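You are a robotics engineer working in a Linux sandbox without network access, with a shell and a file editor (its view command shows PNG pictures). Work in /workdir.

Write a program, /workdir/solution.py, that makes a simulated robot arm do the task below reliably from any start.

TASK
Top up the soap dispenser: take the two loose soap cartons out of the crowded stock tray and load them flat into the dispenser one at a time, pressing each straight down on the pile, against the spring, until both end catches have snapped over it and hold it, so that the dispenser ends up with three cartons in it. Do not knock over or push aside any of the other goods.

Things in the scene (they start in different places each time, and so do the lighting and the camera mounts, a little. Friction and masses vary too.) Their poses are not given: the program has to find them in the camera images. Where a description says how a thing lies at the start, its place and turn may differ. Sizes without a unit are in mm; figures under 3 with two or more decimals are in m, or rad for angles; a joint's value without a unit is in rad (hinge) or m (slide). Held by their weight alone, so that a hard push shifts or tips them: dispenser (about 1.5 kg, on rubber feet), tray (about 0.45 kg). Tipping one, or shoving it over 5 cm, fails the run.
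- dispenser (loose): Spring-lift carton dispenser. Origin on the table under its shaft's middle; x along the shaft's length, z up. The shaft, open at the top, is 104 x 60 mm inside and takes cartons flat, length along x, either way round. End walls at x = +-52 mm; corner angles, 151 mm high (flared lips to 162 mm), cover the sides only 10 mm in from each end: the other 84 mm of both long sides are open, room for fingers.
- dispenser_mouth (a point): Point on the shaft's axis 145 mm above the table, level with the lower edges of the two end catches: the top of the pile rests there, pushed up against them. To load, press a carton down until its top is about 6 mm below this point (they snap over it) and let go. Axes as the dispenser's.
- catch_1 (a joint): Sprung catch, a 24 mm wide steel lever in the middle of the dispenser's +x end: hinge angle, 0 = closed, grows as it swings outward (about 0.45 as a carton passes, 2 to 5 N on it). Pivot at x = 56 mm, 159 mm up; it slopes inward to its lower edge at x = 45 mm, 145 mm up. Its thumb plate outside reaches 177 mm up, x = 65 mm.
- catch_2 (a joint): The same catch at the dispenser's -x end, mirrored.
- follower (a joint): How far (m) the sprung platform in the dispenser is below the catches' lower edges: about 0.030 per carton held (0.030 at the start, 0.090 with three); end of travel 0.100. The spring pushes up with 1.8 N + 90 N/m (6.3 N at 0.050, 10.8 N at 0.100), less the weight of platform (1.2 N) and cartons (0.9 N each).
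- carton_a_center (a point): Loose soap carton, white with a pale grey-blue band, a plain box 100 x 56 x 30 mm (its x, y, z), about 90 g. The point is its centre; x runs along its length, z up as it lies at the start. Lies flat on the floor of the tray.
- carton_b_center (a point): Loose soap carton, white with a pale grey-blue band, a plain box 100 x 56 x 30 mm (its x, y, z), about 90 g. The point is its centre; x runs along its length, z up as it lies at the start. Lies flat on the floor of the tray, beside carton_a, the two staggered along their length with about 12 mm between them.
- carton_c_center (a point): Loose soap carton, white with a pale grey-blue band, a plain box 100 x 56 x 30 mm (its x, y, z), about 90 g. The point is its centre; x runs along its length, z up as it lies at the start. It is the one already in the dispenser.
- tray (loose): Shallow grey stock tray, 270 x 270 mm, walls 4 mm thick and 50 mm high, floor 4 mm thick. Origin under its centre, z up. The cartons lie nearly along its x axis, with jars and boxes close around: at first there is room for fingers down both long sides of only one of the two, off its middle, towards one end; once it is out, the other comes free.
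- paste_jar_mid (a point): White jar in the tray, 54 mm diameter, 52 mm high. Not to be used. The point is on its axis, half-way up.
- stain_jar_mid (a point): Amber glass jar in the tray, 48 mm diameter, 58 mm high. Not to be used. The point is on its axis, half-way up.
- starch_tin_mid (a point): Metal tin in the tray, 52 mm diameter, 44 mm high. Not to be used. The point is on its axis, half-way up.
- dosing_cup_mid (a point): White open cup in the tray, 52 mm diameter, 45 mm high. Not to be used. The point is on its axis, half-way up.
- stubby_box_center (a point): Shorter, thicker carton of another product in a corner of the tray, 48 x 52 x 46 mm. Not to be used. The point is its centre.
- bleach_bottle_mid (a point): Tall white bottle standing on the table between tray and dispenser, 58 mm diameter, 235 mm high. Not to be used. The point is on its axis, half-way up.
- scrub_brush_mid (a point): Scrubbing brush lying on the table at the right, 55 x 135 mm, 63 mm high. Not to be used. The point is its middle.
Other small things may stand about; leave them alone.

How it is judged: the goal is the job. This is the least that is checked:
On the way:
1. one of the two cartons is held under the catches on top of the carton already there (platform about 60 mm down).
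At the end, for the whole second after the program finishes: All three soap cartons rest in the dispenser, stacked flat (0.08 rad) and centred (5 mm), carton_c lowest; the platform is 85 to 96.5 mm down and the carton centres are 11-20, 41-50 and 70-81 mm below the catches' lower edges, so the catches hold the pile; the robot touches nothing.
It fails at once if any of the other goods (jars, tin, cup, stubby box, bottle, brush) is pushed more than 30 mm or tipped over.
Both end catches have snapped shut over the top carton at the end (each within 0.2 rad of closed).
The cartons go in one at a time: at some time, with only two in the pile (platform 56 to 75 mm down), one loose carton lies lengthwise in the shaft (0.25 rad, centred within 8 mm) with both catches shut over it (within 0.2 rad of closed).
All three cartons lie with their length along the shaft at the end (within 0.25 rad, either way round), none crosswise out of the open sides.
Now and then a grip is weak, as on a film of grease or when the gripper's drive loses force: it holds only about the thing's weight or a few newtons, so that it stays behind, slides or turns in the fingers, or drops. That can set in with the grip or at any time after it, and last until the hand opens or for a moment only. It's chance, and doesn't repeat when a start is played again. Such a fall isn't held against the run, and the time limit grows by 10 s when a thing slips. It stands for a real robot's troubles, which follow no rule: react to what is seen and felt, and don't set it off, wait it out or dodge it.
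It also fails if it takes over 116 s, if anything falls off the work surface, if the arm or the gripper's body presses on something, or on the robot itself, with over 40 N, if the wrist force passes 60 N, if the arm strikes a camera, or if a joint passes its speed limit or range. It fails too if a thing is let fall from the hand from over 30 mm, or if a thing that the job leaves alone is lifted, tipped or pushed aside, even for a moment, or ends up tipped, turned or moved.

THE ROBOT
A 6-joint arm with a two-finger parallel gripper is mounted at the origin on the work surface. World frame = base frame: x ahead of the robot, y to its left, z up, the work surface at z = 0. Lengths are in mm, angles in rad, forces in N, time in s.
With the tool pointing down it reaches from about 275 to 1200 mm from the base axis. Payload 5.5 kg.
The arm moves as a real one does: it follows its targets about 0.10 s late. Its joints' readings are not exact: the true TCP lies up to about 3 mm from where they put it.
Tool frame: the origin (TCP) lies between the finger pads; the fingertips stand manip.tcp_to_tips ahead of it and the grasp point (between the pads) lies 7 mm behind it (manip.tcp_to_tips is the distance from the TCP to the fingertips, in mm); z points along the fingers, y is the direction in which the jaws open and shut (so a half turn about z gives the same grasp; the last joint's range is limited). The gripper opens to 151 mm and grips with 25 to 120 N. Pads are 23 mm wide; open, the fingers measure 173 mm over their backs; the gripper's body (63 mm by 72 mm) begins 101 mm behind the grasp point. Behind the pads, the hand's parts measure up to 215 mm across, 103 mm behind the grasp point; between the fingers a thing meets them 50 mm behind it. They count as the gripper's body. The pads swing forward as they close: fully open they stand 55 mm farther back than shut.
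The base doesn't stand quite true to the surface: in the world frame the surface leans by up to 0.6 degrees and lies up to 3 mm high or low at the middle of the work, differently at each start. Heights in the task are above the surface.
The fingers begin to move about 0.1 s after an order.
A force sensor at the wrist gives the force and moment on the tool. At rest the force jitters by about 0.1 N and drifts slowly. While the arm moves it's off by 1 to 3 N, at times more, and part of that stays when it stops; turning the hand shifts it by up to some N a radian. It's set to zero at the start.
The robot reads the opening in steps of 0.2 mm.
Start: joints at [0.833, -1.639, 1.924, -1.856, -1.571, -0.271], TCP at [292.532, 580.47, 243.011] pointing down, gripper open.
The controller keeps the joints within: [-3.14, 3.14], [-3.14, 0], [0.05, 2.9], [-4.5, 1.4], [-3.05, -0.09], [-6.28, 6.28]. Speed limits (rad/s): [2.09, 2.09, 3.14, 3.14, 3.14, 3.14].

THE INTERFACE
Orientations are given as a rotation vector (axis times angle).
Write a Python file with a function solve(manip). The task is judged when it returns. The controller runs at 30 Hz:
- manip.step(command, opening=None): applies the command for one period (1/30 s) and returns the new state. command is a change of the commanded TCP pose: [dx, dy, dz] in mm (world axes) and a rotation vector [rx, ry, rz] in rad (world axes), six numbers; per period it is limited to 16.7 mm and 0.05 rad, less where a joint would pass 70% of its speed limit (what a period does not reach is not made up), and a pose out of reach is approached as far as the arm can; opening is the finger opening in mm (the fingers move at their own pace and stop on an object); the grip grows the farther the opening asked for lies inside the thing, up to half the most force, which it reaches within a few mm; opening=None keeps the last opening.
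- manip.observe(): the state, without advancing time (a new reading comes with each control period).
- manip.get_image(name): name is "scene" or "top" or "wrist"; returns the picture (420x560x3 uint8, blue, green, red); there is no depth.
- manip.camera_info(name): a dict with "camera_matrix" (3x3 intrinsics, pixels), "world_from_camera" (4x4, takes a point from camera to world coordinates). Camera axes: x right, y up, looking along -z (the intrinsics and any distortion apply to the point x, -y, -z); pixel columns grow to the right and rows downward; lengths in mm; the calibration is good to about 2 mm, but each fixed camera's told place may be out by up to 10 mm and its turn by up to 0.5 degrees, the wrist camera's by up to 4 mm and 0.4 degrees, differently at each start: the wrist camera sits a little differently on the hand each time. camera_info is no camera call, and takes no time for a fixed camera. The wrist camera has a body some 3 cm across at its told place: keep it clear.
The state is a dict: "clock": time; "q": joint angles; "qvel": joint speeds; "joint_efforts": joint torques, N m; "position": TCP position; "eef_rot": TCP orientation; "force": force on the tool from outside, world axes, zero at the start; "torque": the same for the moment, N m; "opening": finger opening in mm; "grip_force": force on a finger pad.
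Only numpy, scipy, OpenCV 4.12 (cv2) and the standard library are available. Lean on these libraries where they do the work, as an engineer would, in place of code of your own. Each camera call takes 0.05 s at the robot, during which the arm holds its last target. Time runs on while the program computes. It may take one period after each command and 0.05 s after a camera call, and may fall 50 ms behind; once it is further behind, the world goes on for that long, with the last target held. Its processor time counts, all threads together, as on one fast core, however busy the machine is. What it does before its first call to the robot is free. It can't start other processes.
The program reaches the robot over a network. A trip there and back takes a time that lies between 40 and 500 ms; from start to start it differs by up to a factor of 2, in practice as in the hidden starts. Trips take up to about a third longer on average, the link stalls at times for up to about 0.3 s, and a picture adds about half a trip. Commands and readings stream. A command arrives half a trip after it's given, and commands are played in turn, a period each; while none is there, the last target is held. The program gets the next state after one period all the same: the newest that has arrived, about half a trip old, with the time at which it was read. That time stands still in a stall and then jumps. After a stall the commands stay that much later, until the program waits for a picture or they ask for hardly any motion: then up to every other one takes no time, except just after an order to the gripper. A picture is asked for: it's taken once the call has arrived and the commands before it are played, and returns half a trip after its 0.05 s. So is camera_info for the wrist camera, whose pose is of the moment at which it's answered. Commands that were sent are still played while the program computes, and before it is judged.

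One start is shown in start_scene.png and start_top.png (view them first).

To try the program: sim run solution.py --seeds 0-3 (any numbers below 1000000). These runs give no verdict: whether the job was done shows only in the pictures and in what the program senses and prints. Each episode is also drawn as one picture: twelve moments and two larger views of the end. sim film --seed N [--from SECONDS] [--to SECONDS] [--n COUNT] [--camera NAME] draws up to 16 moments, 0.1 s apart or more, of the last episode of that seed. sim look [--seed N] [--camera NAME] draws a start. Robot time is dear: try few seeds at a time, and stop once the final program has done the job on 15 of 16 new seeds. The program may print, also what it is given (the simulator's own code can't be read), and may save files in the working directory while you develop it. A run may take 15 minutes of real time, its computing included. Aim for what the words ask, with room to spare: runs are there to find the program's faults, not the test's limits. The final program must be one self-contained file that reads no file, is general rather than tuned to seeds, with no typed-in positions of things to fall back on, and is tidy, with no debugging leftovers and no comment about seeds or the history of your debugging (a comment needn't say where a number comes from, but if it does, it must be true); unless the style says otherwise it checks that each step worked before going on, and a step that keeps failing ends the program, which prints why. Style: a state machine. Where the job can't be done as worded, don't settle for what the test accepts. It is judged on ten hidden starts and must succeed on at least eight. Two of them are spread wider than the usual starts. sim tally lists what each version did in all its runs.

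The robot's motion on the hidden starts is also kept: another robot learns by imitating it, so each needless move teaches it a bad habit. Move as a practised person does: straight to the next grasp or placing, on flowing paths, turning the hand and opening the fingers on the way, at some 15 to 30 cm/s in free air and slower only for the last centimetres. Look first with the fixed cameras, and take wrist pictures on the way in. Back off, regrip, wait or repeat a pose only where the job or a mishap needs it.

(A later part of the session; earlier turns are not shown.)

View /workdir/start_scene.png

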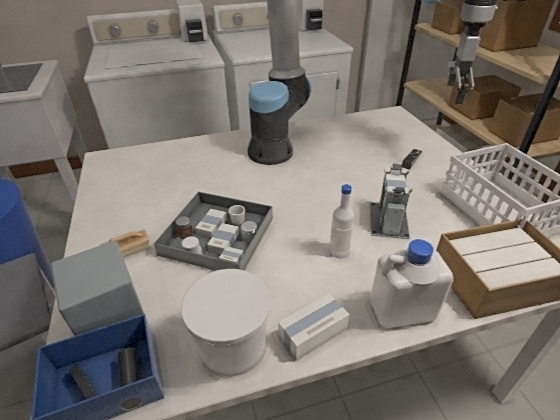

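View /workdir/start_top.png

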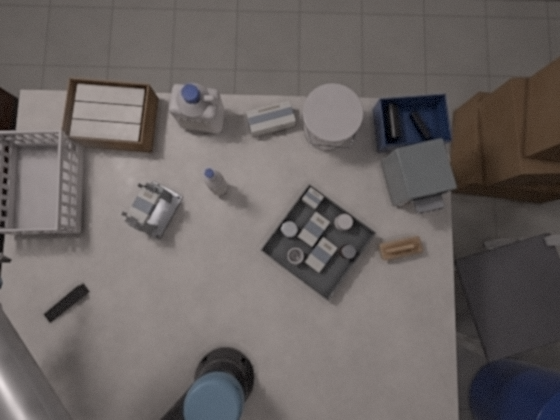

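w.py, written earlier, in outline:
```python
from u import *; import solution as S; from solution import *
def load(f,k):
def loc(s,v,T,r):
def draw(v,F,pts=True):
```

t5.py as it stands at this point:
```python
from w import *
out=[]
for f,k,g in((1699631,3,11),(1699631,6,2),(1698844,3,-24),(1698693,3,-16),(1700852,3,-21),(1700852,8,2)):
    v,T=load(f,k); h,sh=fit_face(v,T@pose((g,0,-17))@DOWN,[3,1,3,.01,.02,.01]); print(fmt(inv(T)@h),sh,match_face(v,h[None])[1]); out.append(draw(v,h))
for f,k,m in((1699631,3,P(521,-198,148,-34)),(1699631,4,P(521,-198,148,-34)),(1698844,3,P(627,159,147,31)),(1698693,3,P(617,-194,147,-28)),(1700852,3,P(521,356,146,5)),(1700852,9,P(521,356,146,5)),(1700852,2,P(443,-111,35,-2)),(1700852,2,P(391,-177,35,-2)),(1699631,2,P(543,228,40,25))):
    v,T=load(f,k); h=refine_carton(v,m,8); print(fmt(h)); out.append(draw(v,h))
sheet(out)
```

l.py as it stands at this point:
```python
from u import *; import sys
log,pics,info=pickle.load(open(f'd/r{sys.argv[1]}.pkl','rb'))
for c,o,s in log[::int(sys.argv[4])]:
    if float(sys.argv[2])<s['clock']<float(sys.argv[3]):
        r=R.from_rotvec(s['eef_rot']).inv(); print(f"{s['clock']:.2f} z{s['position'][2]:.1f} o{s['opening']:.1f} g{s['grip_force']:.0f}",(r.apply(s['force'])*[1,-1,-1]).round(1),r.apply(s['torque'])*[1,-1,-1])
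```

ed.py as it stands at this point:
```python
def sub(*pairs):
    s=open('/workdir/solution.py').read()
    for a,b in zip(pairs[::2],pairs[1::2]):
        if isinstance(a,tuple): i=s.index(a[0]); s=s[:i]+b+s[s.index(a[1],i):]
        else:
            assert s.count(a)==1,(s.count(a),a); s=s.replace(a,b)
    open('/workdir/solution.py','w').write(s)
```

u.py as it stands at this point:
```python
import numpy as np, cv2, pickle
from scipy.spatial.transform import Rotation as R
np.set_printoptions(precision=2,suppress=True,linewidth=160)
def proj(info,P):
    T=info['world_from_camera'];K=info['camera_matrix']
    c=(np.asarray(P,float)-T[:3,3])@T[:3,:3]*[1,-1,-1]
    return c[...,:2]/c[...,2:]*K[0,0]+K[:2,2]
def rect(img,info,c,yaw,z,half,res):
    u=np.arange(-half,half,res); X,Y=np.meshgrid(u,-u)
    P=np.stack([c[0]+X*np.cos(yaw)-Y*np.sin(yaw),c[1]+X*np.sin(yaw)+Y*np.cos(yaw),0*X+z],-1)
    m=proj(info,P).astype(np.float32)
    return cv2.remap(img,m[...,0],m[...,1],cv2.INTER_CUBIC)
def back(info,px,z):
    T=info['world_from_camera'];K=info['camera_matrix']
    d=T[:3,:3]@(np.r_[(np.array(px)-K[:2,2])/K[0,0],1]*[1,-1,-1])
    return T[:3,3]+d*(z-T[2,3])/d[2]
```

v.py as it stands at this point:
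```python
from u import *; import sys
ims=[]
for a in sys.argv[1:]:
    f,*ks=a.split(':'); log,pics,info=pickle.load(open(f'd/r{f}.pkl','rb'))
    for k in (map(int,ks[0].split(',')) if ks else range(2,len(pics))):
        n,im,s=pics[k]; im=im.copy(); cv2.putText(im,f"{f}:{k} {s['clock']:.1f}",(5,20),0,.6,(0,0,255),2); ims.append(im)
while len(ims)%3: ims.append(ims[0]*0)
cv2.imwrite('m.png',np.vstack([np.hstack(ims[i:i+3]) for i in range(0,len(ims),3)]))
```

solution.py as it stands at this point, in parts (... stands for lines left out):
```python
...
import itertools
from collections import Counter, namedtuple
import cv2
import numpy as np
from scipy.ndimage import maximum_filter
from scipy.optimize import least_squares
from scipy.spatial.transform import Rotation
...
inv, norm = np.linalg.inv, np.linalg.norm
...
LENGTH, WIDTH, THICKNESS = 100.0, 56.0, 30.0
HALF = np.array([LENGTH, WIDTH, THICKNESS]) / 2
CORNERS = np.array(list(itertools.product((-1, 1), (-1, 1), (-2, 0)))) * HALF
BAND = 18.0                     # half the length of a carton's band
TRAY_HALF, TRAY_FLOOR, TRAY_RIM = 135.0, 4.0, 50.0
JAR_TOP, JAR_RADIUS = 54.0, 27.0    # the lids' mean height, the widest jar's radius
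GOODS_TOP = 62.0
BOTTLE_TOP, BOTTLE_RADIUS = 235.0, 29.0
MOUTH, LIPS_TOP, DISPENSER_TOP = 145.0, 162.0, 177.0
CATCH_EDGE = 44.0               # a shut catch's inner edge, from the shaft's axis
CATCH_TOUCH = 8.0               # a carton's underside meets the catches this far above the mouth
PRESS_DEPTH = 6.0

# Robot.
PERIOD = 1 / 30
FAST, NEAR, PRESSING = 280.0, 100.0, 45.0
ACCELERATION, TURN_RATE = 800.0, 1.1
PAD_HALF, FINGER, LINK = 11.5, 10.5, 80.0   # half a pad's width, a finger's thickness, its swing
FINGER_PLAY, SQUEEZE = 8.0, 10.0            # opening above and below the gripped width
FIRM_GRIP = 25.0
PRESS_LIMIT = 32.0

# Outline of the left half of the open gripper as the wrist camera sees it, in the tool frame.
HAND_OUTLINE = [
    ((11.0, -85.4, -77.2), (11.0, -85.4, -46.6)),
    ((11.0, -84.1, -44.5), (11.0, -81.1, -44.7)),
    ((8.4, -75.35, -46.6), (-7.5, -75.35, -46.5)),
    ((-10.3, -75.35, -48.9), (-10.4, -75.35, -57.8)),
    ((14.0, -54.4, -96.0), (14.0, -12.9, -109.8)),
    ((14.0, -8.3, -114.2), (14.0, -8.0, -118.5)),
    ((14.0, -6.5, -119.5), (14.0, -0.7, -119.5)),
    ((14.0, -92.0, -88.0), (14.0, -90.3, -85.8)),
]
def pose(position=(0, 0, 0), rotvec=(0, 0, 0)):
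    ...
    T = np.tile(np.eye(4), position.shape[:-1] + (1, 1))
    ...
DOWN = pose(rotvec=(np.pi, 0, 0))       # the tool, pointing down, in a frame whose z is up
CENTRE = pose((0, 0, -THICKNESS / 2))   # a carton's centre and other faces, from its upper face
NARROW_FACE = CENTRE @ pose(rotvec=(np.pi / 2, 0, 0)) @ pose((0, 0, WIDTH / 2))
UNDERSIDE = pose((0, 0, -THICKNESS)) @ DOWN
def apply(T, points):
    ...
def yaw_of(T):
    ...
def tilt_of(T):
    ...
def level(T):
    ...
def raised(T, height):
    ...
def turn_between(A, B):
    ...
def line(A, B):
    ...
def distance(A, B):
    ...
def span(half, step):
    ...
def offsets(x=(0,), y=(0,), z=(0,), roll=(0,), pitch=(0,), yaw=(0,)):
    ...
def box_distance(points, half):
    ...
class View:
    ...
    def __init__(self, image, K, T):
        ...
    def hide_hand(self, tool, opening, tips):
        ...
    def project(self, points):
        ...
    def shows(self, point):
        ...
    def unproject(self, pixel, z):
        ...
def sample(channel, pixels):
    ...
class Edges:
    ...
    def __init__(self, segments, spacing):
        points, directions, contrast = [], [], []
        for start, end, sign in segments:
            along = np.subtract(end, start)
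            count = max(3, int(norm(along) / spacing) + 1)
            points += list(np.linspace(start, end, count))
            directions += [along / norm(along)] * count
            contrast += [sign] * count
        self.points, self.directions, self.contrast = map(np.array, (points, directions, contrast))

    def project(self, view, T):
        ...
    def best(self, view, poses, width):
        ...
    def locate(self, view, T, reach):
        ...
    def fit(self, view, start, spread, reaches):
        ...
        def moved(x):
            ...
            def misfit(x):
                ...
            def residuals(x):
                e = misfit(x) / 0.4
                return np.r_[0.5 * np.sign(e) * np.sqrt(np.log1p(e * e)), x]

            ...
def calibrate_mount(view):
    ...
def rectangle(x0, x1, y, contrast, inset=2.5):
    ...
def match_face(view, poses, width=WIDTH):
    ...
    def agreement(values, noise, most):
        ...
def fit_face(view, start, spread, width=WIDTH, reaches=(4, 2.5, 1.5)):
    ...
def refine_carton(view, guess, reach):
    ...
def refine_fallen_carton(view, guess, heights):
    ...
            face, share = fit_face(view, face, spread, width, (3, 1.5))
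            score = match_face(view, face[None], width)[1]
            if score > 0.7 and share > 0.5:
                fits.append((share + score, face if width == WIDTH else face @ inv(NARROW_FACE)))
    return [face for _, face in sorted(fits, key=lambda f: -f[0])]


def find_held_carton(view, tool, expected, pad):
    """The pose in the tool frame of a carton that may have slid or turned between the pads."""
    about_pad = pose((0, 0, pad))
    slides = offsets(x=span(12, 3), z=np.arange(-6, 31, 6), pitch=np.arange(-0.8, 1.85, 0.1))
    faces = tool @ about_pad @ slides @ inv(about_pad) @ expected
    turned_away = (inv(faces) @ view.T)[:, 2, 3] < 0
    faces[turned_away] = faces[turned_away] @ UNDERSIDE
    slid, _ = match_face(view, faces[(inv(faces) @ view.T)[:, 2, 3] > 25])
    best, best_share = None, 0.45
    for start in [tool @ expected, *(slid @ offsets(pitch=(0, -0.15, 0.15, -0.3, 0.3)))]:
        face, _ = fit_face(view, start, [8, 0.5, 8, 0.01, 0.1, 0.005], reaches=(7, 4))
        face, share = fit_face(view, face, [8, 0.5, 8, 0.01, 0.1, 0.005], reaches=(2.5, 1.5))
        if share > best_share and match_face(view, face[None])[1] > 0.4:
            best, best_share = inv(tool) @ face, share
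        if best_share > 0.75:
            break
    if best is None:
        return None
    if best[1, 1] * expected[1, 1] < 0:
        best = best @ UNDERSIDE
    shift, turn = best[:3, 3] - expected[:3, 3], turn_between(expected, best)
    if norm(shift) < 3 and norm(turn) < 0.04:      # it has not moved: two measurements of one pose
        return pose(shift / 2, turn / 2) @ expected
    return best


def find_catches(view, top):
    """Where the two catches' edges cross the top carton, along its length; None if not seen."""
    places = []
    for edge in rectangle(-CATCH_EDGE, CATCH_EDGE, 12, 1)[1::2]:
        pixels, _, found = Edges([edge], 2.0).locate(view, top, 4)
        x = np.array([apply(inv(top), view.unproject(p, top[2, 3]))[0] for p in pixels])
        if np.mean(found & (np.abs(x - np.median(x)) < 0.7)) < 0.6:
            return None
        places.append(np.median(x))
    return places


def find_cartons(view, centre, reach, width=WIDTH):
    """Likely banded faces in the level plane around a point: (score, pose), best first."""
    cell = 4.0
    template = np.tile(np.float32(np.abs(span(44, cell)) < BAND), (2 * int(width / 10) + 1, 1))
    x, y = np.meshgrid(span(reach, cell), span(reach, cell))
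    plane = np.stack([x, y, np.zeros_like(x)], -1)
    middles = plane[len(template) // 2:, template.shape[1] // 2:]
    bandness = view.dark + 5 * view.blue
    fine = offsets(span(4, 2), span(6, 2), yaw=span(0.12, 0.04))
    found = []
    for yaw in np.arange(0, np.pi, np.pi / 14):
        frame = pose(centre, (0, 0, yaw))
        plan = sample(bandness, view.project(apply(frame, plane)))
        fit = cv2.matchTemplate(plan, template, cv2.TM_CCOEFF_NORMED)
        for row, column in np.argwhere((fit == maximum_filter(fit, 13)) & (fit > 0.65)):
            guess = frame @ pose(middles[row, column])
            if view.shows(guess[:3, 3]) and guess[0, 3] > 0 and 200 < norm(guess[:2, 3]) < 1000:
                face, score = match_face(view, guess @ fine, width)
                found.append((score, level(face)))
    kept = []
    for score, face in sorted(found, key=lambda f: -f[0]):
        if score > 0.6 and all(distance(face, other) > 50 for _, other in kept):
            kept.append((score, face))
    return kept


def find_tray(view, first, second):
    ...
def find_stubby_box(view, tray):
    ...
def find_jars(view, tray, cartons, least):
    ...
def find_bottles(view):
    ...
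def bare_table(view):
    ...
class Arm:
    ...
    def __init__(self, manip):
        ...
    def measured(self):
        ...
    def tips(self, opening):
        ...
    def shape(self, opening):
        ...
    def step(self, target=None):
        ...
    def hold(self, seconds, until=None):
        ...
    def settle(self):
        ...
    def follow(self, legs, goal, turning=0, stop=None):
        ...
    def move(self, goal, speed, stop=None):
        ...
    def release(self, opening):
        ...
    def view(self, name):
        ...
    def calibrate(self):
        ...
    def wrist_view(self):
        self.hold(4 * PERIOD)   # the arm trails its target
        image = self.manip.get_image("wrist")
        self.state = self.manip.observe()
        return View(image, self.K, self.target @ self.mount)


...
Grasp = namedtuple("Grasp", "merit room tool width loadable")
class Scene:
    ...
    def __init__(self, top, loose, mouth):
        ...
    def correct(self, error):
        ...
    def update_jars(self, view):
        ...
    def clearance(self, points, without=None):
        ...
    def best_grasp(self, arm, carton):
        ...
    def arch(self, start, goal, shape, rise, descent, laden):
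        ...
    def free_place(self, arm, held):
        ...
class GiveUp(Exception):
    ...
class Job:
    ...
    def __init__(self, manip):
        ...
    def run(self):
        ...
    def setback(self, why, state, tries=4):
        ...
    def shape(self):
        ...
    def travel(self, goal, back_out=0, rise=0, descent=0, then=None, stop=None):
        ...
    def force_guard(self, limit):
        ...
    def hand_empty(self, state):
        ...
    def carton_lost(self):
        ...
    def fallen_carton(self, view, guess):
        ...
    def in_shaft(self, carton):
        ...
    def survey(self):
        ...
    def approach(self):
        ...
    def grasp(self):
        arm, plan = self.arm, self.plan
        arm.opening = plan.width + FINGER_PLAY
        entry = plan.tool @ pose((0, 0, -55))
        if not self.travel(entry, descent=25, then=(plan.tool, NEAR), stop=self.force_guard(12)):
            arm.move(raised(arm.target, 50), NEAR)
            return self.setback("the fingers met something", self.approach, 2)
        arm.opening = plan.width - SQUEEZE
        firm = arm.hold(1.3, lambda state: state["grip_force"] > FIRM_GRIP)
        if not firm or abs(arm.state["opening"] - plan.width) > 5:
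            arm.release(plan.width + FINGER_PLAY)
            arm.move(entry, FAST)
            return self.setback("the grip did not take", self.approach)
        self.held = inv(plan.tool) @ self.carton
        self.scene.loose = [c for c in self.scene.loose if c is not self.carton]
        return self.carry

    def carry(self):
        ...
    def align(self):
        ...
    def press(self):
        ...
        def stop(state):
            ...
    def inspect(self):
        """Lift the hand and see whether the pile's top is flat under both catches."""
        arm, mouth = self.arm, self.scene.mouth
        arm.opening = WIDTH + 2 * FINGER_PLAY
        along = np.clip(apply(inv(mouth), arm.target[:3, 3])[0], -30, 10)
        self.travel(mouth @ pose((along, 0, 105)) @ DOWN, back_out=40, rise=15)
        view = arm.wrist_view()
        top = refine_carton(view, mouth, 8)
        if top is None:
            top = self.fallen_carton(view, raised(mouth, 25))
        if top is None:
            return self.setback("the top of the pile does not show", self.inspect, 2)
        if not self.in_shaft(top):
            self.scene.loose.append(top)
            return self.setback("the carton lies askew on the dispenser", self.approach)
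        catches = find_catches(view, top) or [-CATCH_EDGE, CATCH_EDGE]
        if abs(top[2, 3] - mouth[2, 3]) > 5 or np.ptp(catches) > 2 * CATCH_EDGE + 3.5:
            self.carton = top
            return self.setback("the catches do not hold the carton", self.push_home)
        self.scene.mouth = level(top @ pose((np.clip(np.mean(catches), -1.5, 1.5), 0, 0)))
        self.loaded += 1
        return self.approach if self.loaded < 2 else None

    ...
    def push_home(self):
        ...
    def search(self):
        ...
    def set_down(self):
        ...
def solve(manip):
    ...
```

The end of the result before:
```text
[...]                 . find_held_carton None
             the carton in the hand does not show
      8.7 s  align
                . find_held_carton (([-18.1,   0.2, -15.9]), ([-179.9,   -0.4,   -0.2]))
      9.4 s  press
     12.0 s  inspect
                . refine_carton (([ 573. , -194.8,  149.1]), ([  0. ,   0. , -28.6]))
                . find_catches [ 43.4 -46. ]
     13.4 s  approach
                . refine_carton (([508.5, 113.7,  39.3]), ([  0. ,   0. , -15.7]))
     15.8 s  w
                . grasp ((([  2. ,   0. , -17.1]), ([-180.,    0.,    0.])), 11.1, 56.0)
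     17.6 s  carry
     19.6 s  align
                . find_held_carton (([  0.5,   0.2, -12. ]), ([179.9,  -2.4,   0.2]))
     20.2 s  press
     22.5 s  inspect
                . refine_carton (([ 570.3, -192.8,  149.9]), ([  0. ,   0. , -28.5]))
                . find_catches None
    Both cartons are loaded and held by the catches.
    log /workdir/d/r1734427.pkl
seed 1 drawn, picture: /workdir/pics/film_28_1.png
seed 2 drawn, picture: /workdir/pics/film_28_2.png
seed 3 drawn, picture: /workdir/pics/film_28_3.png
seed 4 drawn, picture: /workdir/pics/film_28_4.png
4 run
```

```bash
cd /workdir; cat > t5.py <<'E'
from w import *
out=[]
for f,k,g in((1734631,6,2),(1734326,6,2),(1734427,7,2),(1734427,3,-18),(1734427,4,-18),(1734350,6,2)):
    v,T=load(f,k); v.im=v.im.copy(); v.im[v.clear==0,2]=150
    h,sh=fit_face(v,T@pose((g,0,-17))@DOWN,[8,.5,8,.01,.1,.005],reaches=(7,4));h,sh=fit_face(v,h,[8,.5,8,.01,.1,.005],reaches=(2.5,1.5)); print(fmt(inv(T)@h),sh,match_face(v,h[None])[1],v.s['grip_force']); out.append(draw(v,T@pose((g,0,-16))@DOWN))
for f,k,m in((1734326,7,P(614,-191,147,-28)),(1734350,7,P(518,357,146,5)),(1734427,8,P(570,-193,149,-28.5))):
    v,T=load(f,k); h=refine_carton(v,m,8); print(fmt(h)); out.append(draw(v,h))
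sheet(out)
E
python3 t5.py; python3 l.py 1734326 22 23.7 2
```

View /workdir/m.png

```text
[  1.   -0.3 -13.8 180.   -1.8  -0. ] 0.8785046728971962 0.8349170610630259 63.00982355953238
[   1.1   -0.2  -14.1 -179.8   -1.1   -0. ] 0.7264150943396226 0.9100835498302378 63.00815837457776
[  0.5   0.1 -12.  180.   -2.6   0.2] 0.7184466019417476 0.8019448224611783 63.019972507318016
[ -18.    -0.1  -15.2 -179.8   -0.6   -0.1] 0.7383966244725738 0.5610119615374972 63.074716329574585
[ -17.8   -0.1  -15.6 -179.8   -0.4   -0.1] 0.6962025316455697 0.560616226103279 63.07628631591797
[  1.9   0.  -14.9 179.8   0.5  -0. ] 0.8653846153846154 0.679709894816988 63.07741338852793
[ 614.1 -190.8  147.1    0.     0.   -28. ]
[518.5 357.1 145.9   0.    0.    5.5]
[ 570.3 -192.8  149.9    0.     0.   -28.5]
22.02 z189.4 o53.8 g63 [-1.  -2.3 -1.1] [ 0.02  0.21 -0.02]
22.07 z186.4 o53.8 g63 [-1.2 -1.8 -0.4] [ 0.03  0.19 -0.02]
22.14 z183.4 o53.8 g63 [-1.7 -2.1  0.3] [ 0.01  0.16 -0.04]
22.22 z180.0 o53.8 g63 [-1.5 -1.8 -0.4] [ 0.03  0.18 -0.01]
22.27 z177.4 o53.8 g63 [-1.7 -2.5 -0.1] [ 0.01  0.19 -0.02]
22.34 z174.5 o53.8 g63 [-1.4 -1.6 -0.3] [ 0.03  0.17 -0.01]
22.41 z171.5 o53.8 g63 [-1.3 -2.3  0.1] [ 0.01  0.18 -0.02]
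22.48 z168.6 o53.8 g64 [-3.2 -1.8 10.2] [ 0.04  0.56 -0.03]
22.54 z166.2 o53.8 g64 [-9.6 -2.3 13.4] [-0.03  2.98 -0.05]
22.61 z163.0 o53.8 g64 [-7.8 -2.7  7.8] [-0.05  2.58 -0.02]
22.68 z159.5 o53.8 g64 [-5.7 -1.5  8.1] [0.05 1.92 0.02]
22.74 z156.9 o53.8 g64 [-7.8 -2.  12.1] [0.11 2.56 0.01]
22.81 z153.9 o53.8 g64 [-5.2 -1.7  7.5] [0.13 1.81 0.01]
22.88 z150.9 o53.8 g64 [-5.8 -1.3  7.9] [0.19 1.81 0.03]
22.94 z147.9 o53.8 g64 [-6.2 -1.4  8.5] [0.21 2.19 0.  ]
23.02 z144.5 o53.8 g64 [-6.1 -1.4  9.4] [ 0.27  2.04 -0.  ]
23.07 z141.9 o53.8 g64 [-6.3 -1.2  8.7] [0.3  2.09 0.01]
23.14 z138.9 o53.8 g64 [-6.  -1.4 10.1] [ 0.35  2.14 -0.01]
23.21 z135.9 o53.8 g64 [-5.7 -0.7  9.5] [0.37 2.17 0.  ]
23.27 z133.0 o53.8 g64 [-6.1 -0.7  9.6] [ 0.42  2.16 -0.02]
23.34 z130.4 o53.8 g64 [-4.2 -0.8  7.5] [ 0.43  1.49 -0.05]
23.41 z129.4 o53.8 g64 [-4.6 -0.5  7.6] [ 0.46  1.57 -0.04]
23.48 z129.1 o53.8 g64 [-5.4 -0.8  8.3] [ 0.43  1.85 -0.04]
23.54 z129.1 o56.4 g0 [-1.4 -1.2  0.7] [ 0.14  0.08 -0.01]
23.61 z128.9 o66.9 g0 [-1.7 -1.7  0.4] [ 0.01  0.17 -0.02]
23.68 z128.9 o71.8 g0 [-1.7 -1.6 -0.1] [ 0.01  0.16 -0.03]
```

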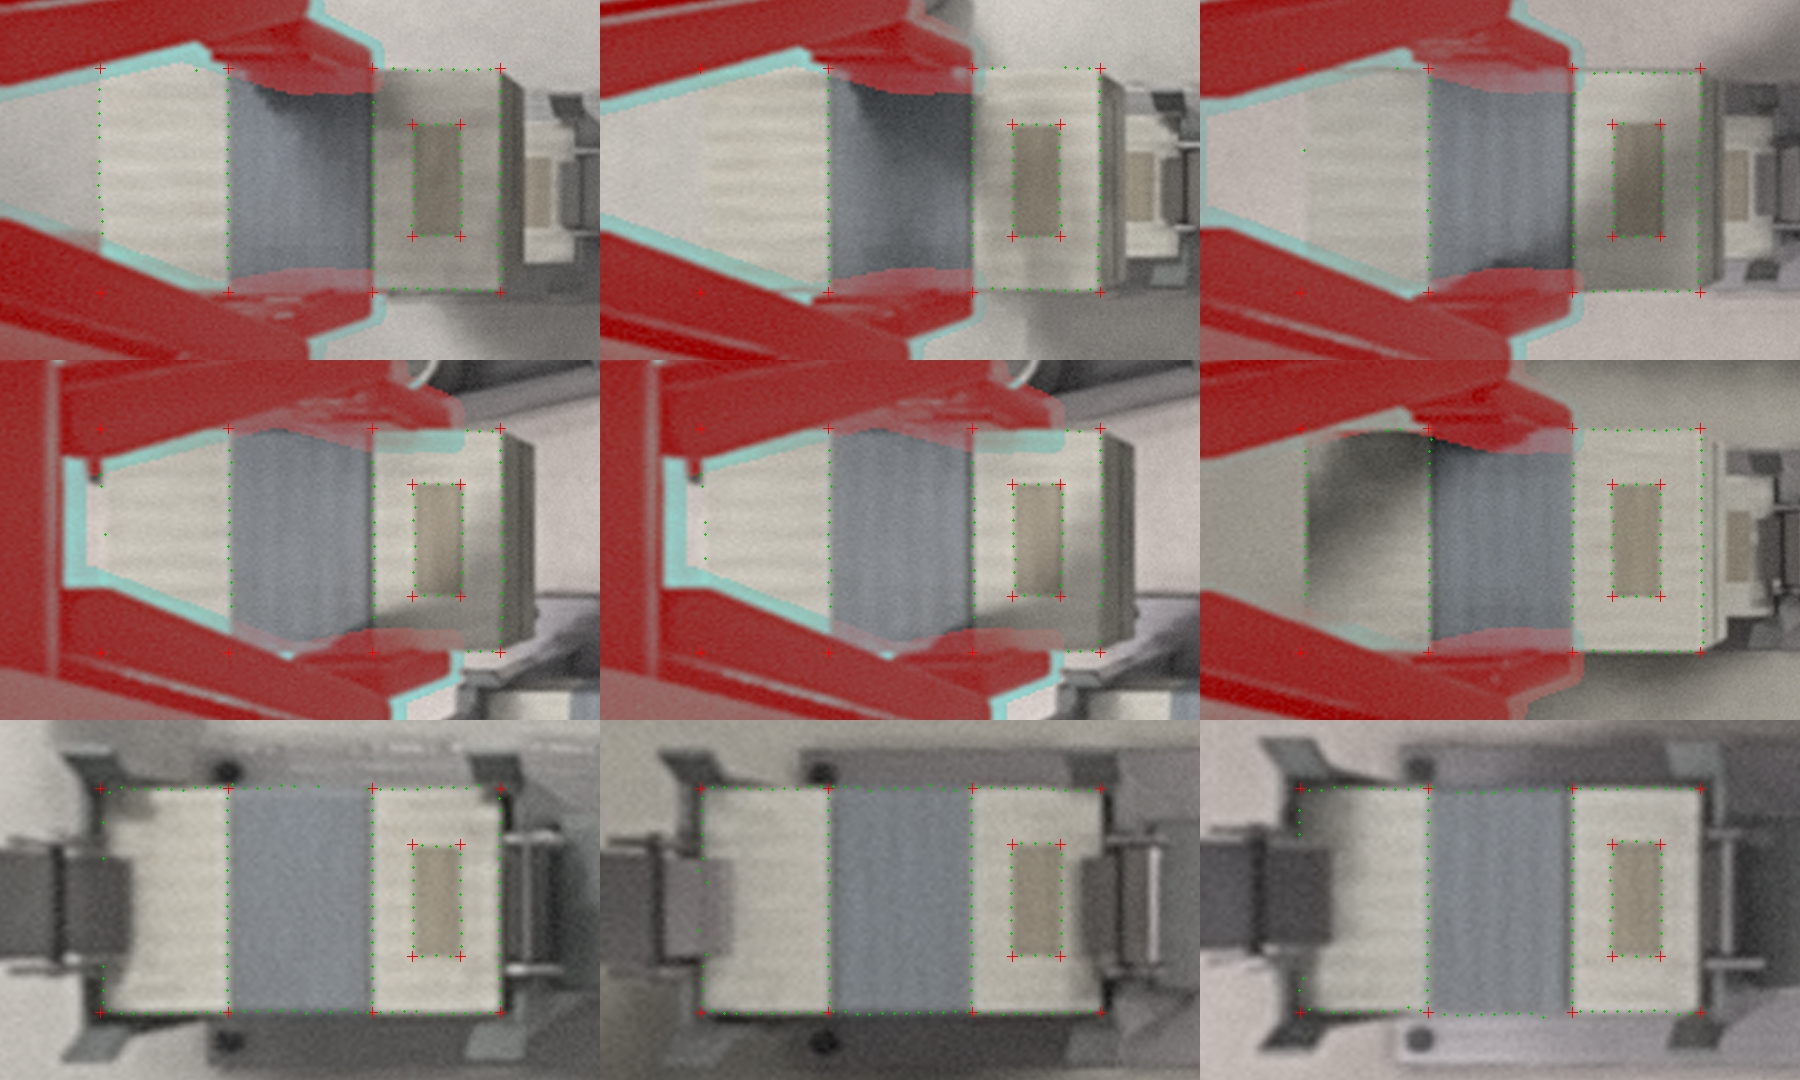

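```bash
cd /workdir; python3 - <<'E'
from ed import sub
sub("        points, directions, contrast = [], [], []\n","        points, directions, contrast, weights = [], [], [], []\n",
"            contrast += [sign] * count\n","            contrast += [sign] * count\n            weights += [1.4 / np.sqrt(count)] * count   # the points of one edge share their errors\n",
"        self.points, self.directions, self.contrast = map(np.array, (points, directions, contrast))\n","        self.points, self.directions = np.array(points), np.array(directions)\n        self.contrast, self.weights = np.array(contrast), np.array(weights)\n",
"0.5 * np.sign(e)","self.weights[found] * np.sign(e)",
"                e = misfit(x) / 0.4\n","                e = misfit(x) / (0.27 * reach)\n",
"np.sqrt(np.log1p(e * e)), x]","np.sqrt(np.log1p(e * e)) * reach / 1.5, x]",
('def find_held_carton','def find_cartons'),'''def find_held_carton(view, tool, expected, pad):
    """The pose in the tool frame of a carton that may have slid or turned between the pads."""
    face, share = fit_face(view, tool @ expected, [0.7, 0.5, 0.5, 0.005, 0.005, 0.005])
    if share > 0.55 and norm((inv(tool) @ face - expected)[:3, 3]) < 1.2:
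        return expected
    about_pad = pose((0, 0, pad))
    slides = offsets(x=span(12, 3), z=np.arange(-6, 25, 6), pitch=span(1.8, 0.1))
    faces = tool @ about_pad @ slides @ inv(about_pad) @ expected
    turned_away = (inv(faces) @ view.T)[:, 2, 3] < 0
    faces[turned_away] = faces[turned_away] @ UNDERSIDE
    slid, _ = match_face(view, faces[(inv(faces) @ view.T)[:, 2, 3] > 25])
    best, best_share = None, 0.45
    for start in [face, *(slid @ offsets(pitch=(0, -0.15, 0.15, -0.3, 0.3)))]:
        face, _ = fit_face(view, start, [3, 0.5, 8, 0.01, 0.15, 0.005], reaches=(7, 4))
        face, share = fit_face(view, face, [3, 0.5, 8, 0.01, 0.15, 0.005], reaches=(2.5, 1.5))
        if share > best_share and match_face(view, face[None])[1] > 0.3:
            best, best_share = inv(tool) @ face, share
    if best is not None and best[1, 1] * expected[1, 1] < 0:
        return best @ UNDERSIDE
    return best


def find_catches(view, top):
    """How far towards each end the top carton's middle strip stays bright: up to the edge of a shut
    catch, else up to the carton's own end."""
    x = np.arange(CATCH_EDGE - 3.5, LENGTH / 2 + 3, 0.25)
    strip = np.stack([*np.meshgrid(x, span(8, 1)), np.zeros((17, len(x)))], -1)
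    places = []
    for end in (-1, 1):
        fall = -np.gradient(sample(view.grey, view.project(apply(top, end * strip))).mean(0), x)
        steps = (fall == maximum_filter(fall, 9)) & (fall > max(4, 0.55 * fall.max()))
        places.append(end * (x[steps][0] if steps.any() else LENGTH / 2))
    return np.array(places)


''',
"        catches = find_catches(view, top) or [-CATCH_EDGE, CATCH_EDGE]\n","        catches = find_catches(view, top)\n",
"np.ptp(catches) > 2 * CATCH_EDGE + 3.5","np.abs(catches).max() > CATCH_EDGE + 4",
"        return View(image, self.K, self.target @ self.mount)\n","""        view = View(image, self.K, self.target @ self.mount)
        view.hide_hand(self.target, self.state["opening"], self.tips(self.state["opening"]))
        return view
""",
"        self.held = inv(plan.tool) @ self.carton\n","        self.held = pose((0, 0, PAD_SET)) @ inv(plan.tool) @ self.carton\n",
"FIRM_GRIP = 25.0\n","PAD_SET = 1.0                               # the pads take a carton this far along as they squeeze\nFIRM_GRIP = 25.0\n")
E
cat > t6.py <<'E'
from w import *
for f,k,g in((1734631,6,2),(1734326,6,2),(1734427,7,2),(1734427,3,-18),(1734427,4,-18),(1734350,6,2),(1734350,3,-20),(1734326,3,-17),(1734631,3,-23),(1699631,6,2),(1700852,8,2)):
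    v,T=load(f,k); e=pose((g,0,-16))@DOWN; h,sh=fit_face(v,T@e,[.7,.5,.5,.005,.005,.005]); print(g,fmt(inv(T)@h),round(sh,2),fmt(find_held_carton(v,T,raised(e,-5),-4)))
for f,ks,m in((1734326,(3,4,7),P(615,-192,147,-28)),(1734350,(3,4,7),P(519,357,146,5)),(1734427,(3,5,8),P(572,-194,149,-28.5)),(1734631,(3,4,7),P(627,159,146,31)),(1699631,(3,4,7),P(521,-198,148,-34)),(1700852,(9,12),P(518,355,147,5)),(1589419,(3,4,6,7),P(615,-192,147,-28))):
    for k in ks:
        v,T=load(f,k); h=refine_carton(v,m,8); print(f,k,fmt(inv(m)@h),find_catches(v,h))
E
python3 t6.py
cat > pf.py <<'E'
from u import *; import sys
out=[]
for f in sys.argv[1:]:
    log=pickle.load(open(f'd/r{f}.pkl','rb'))[0]; S=[s for _,_,s in log]
    for i in range(1,len(S)):
        if S[i-1]['opening']<58<=S[i]['opening'] and 100<S[i]['position'][2]<175:
            W=S[max(0,i-60):i]; ze=S[i]['position'][2]; z=np.array([s['position'][2] for s in W])-ze; r=R.from_rotvec(S[i]['eef_rot']).inv(); b=S[i+4]
            F=r.apply([s['force']-b['force'] for s in W])*[1,-1,-1]
            im=np.full((250,560,3),255,np.uint8)
            for a in range(0,560,50): cv2.line(im,(a,0),(a,250),(220,220,220))
            for a in range(20,250,50): cv2.line(im,(0,a),(560,a),(220,220,220) if a!=170 else (0,0,0))
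            for k,c in enumerate(((0,0,255),(0,160,0),(255,0,0))): cv2.polylines(im,[np.int32(np.c_[z*10,170-F[:,k]*10])],False,c)
            cv2.putText(im,f'{f} {ze:.1f}',(5,15),0,.5,(0,0,0)); out.append(im)
while len(out)%3: out.append(out[0]*0)
cv2.imwrite('m2.png',np.vstack([np.hstack(out[i:i+3]) for i in range(0,len(out),3)]))
E
python3 pf.py 1734631 1734326 1734350 1734427 1699631 1589419
```

View /workdir/m2.png

```text
2 [   2.1   -0.2  -16.  -180.    -0.1   -0.1] 0.82 [   1.3   -0.3  -14.2 -180.    -1.5   -0.1]
2 [   2.    -0.   -15.8 -180.     0.    -0. ] 0.68 [   1.4   -0.1  -14.5 -179.9   -0.6   -0.1]
2 [   2.4   -0.2  -16.  -180.    -0.    -0. ] 0.61 [   3.3   -0.1  -17.9 -180.     1.1   -0.1]
-18 [ -17.6   -0.2  -15.9 -180.    -0.1   -0.1] 0.74 [ -18.3   -0.2  -14.7 -179.8   -0.9   -0.1]
-18 [ -17.6   -0.2  -15.9 -180.    -0.1   -0.1] 0.71 [ -18.2   -0.2  -14.8 -179.9   -0.9   -0.1]
2 [   2.2   -0.   -15.7 -180.     0.1   -0. ] 0.69 [  2.2   0.  -15.3 179.8   0.8  -0.1]
-20 [ -19.5    0.1  -15.8 -180.     0.1   -0. ] 0.64 [ -18.4    0.2  -17.4 -179.8    2.2   -0.1]
-17 [ -16.7    0.2  -15.8 -180.     0.1    0. ] 0.64 [ -16.7    0.2  -15.3 -179.8    1.    -0. ]
-23 [ -23.    -0.1  -16.  -180.    -0.1   -0. ] 0.78 [ -23.7   -0.1  -14.8 -180.    -0.8   -0.1]
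2 [   1.8   -0.   -16.1 -180.     0.    -0. ] 0.8 [   2.     0.   -16.7 -180.     0.8   -0. ]
2 [  1.6   0.  -15.6 180.    0.2  -0. ] 0.79 [  1.2   0.1 -14.2 180.    0.8  -0. ]
1734326 3 [ 2.4 -0.9  0.5  0.   0.  -0.4] [-45.  43.]
1734326 4 [ 1.5  0.3 -1.7  0.   0.  -0.3] [-45.   42.5]
1734326 7 [-1.5  0.6 -1.1  0.   0.  -0.1] [-42.5  50. ]
1734350 3 [ 1.9 -0.3 -0.9  0.   0.   0.2] [-46.5   43.25]
1734350 4 [ 1.  -0.1  0.1  0.   0.   0.7] [-42.25  43.5 ]
1734350 7 [-0.5  0.1 -0.5  0.   0.   0.7] [-41.5  43. ]
1734427 3 [ 1.4 -0.3  0.6  0.   0.   0.1] [-44.  45.]
1734427 5 [1.2 0.  0.2 0.  0.  0. ] [-46.25  43.25]
1734427 8 [-2.   0.5  1.7  0.   0.   0.1] [-41.75  49.75]
1734631 3 [ 0.2 -0.1  0.5  0.   0.   0.2] [-43.5  46. ]
1734631 4 [-0.4  0.5 -1.   0.   0.   0.2] [-45.    44.25]
1734631 7 [ 0.3  0.9  0.   0.   0.  -0.1] [-44.5   43.75]
1699631 3 [ 0.1 -0.2 -0.1  0.   0.   0.2] [-40.5  43. ]
1699631 4 [1.3 0.  1.4 0.  0.  0.2] [-42.75  43.75]
1699631 7 [1.5 1.  2.2 0.  0.  0.3] [-40.5   43.75]
1700852 9 [-0.8  1.1 -1.8  0.   0.   0.1] [-46.25  41.75]
1700852 12 [-3.6 -0.7 -2.4  0.   0.   0.5] [-44.    40.75]
1589419 3 [ 2.6 -1.3  0.1  0.   0.   0.1] [-44.5  43. ]
1589419 4 [ 0.7 -1.2 -0.4  0.   0.  -0. ] [-43.25  44.  ]
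1589419 6 [ 1.6 -1.8 -0.3  0.   0.   0.2] [-43.5  44.5]
1589419 7 [ 2.2 -1.7 -1.1  0.   0.  -0.1] [-45.25  42.25]
```

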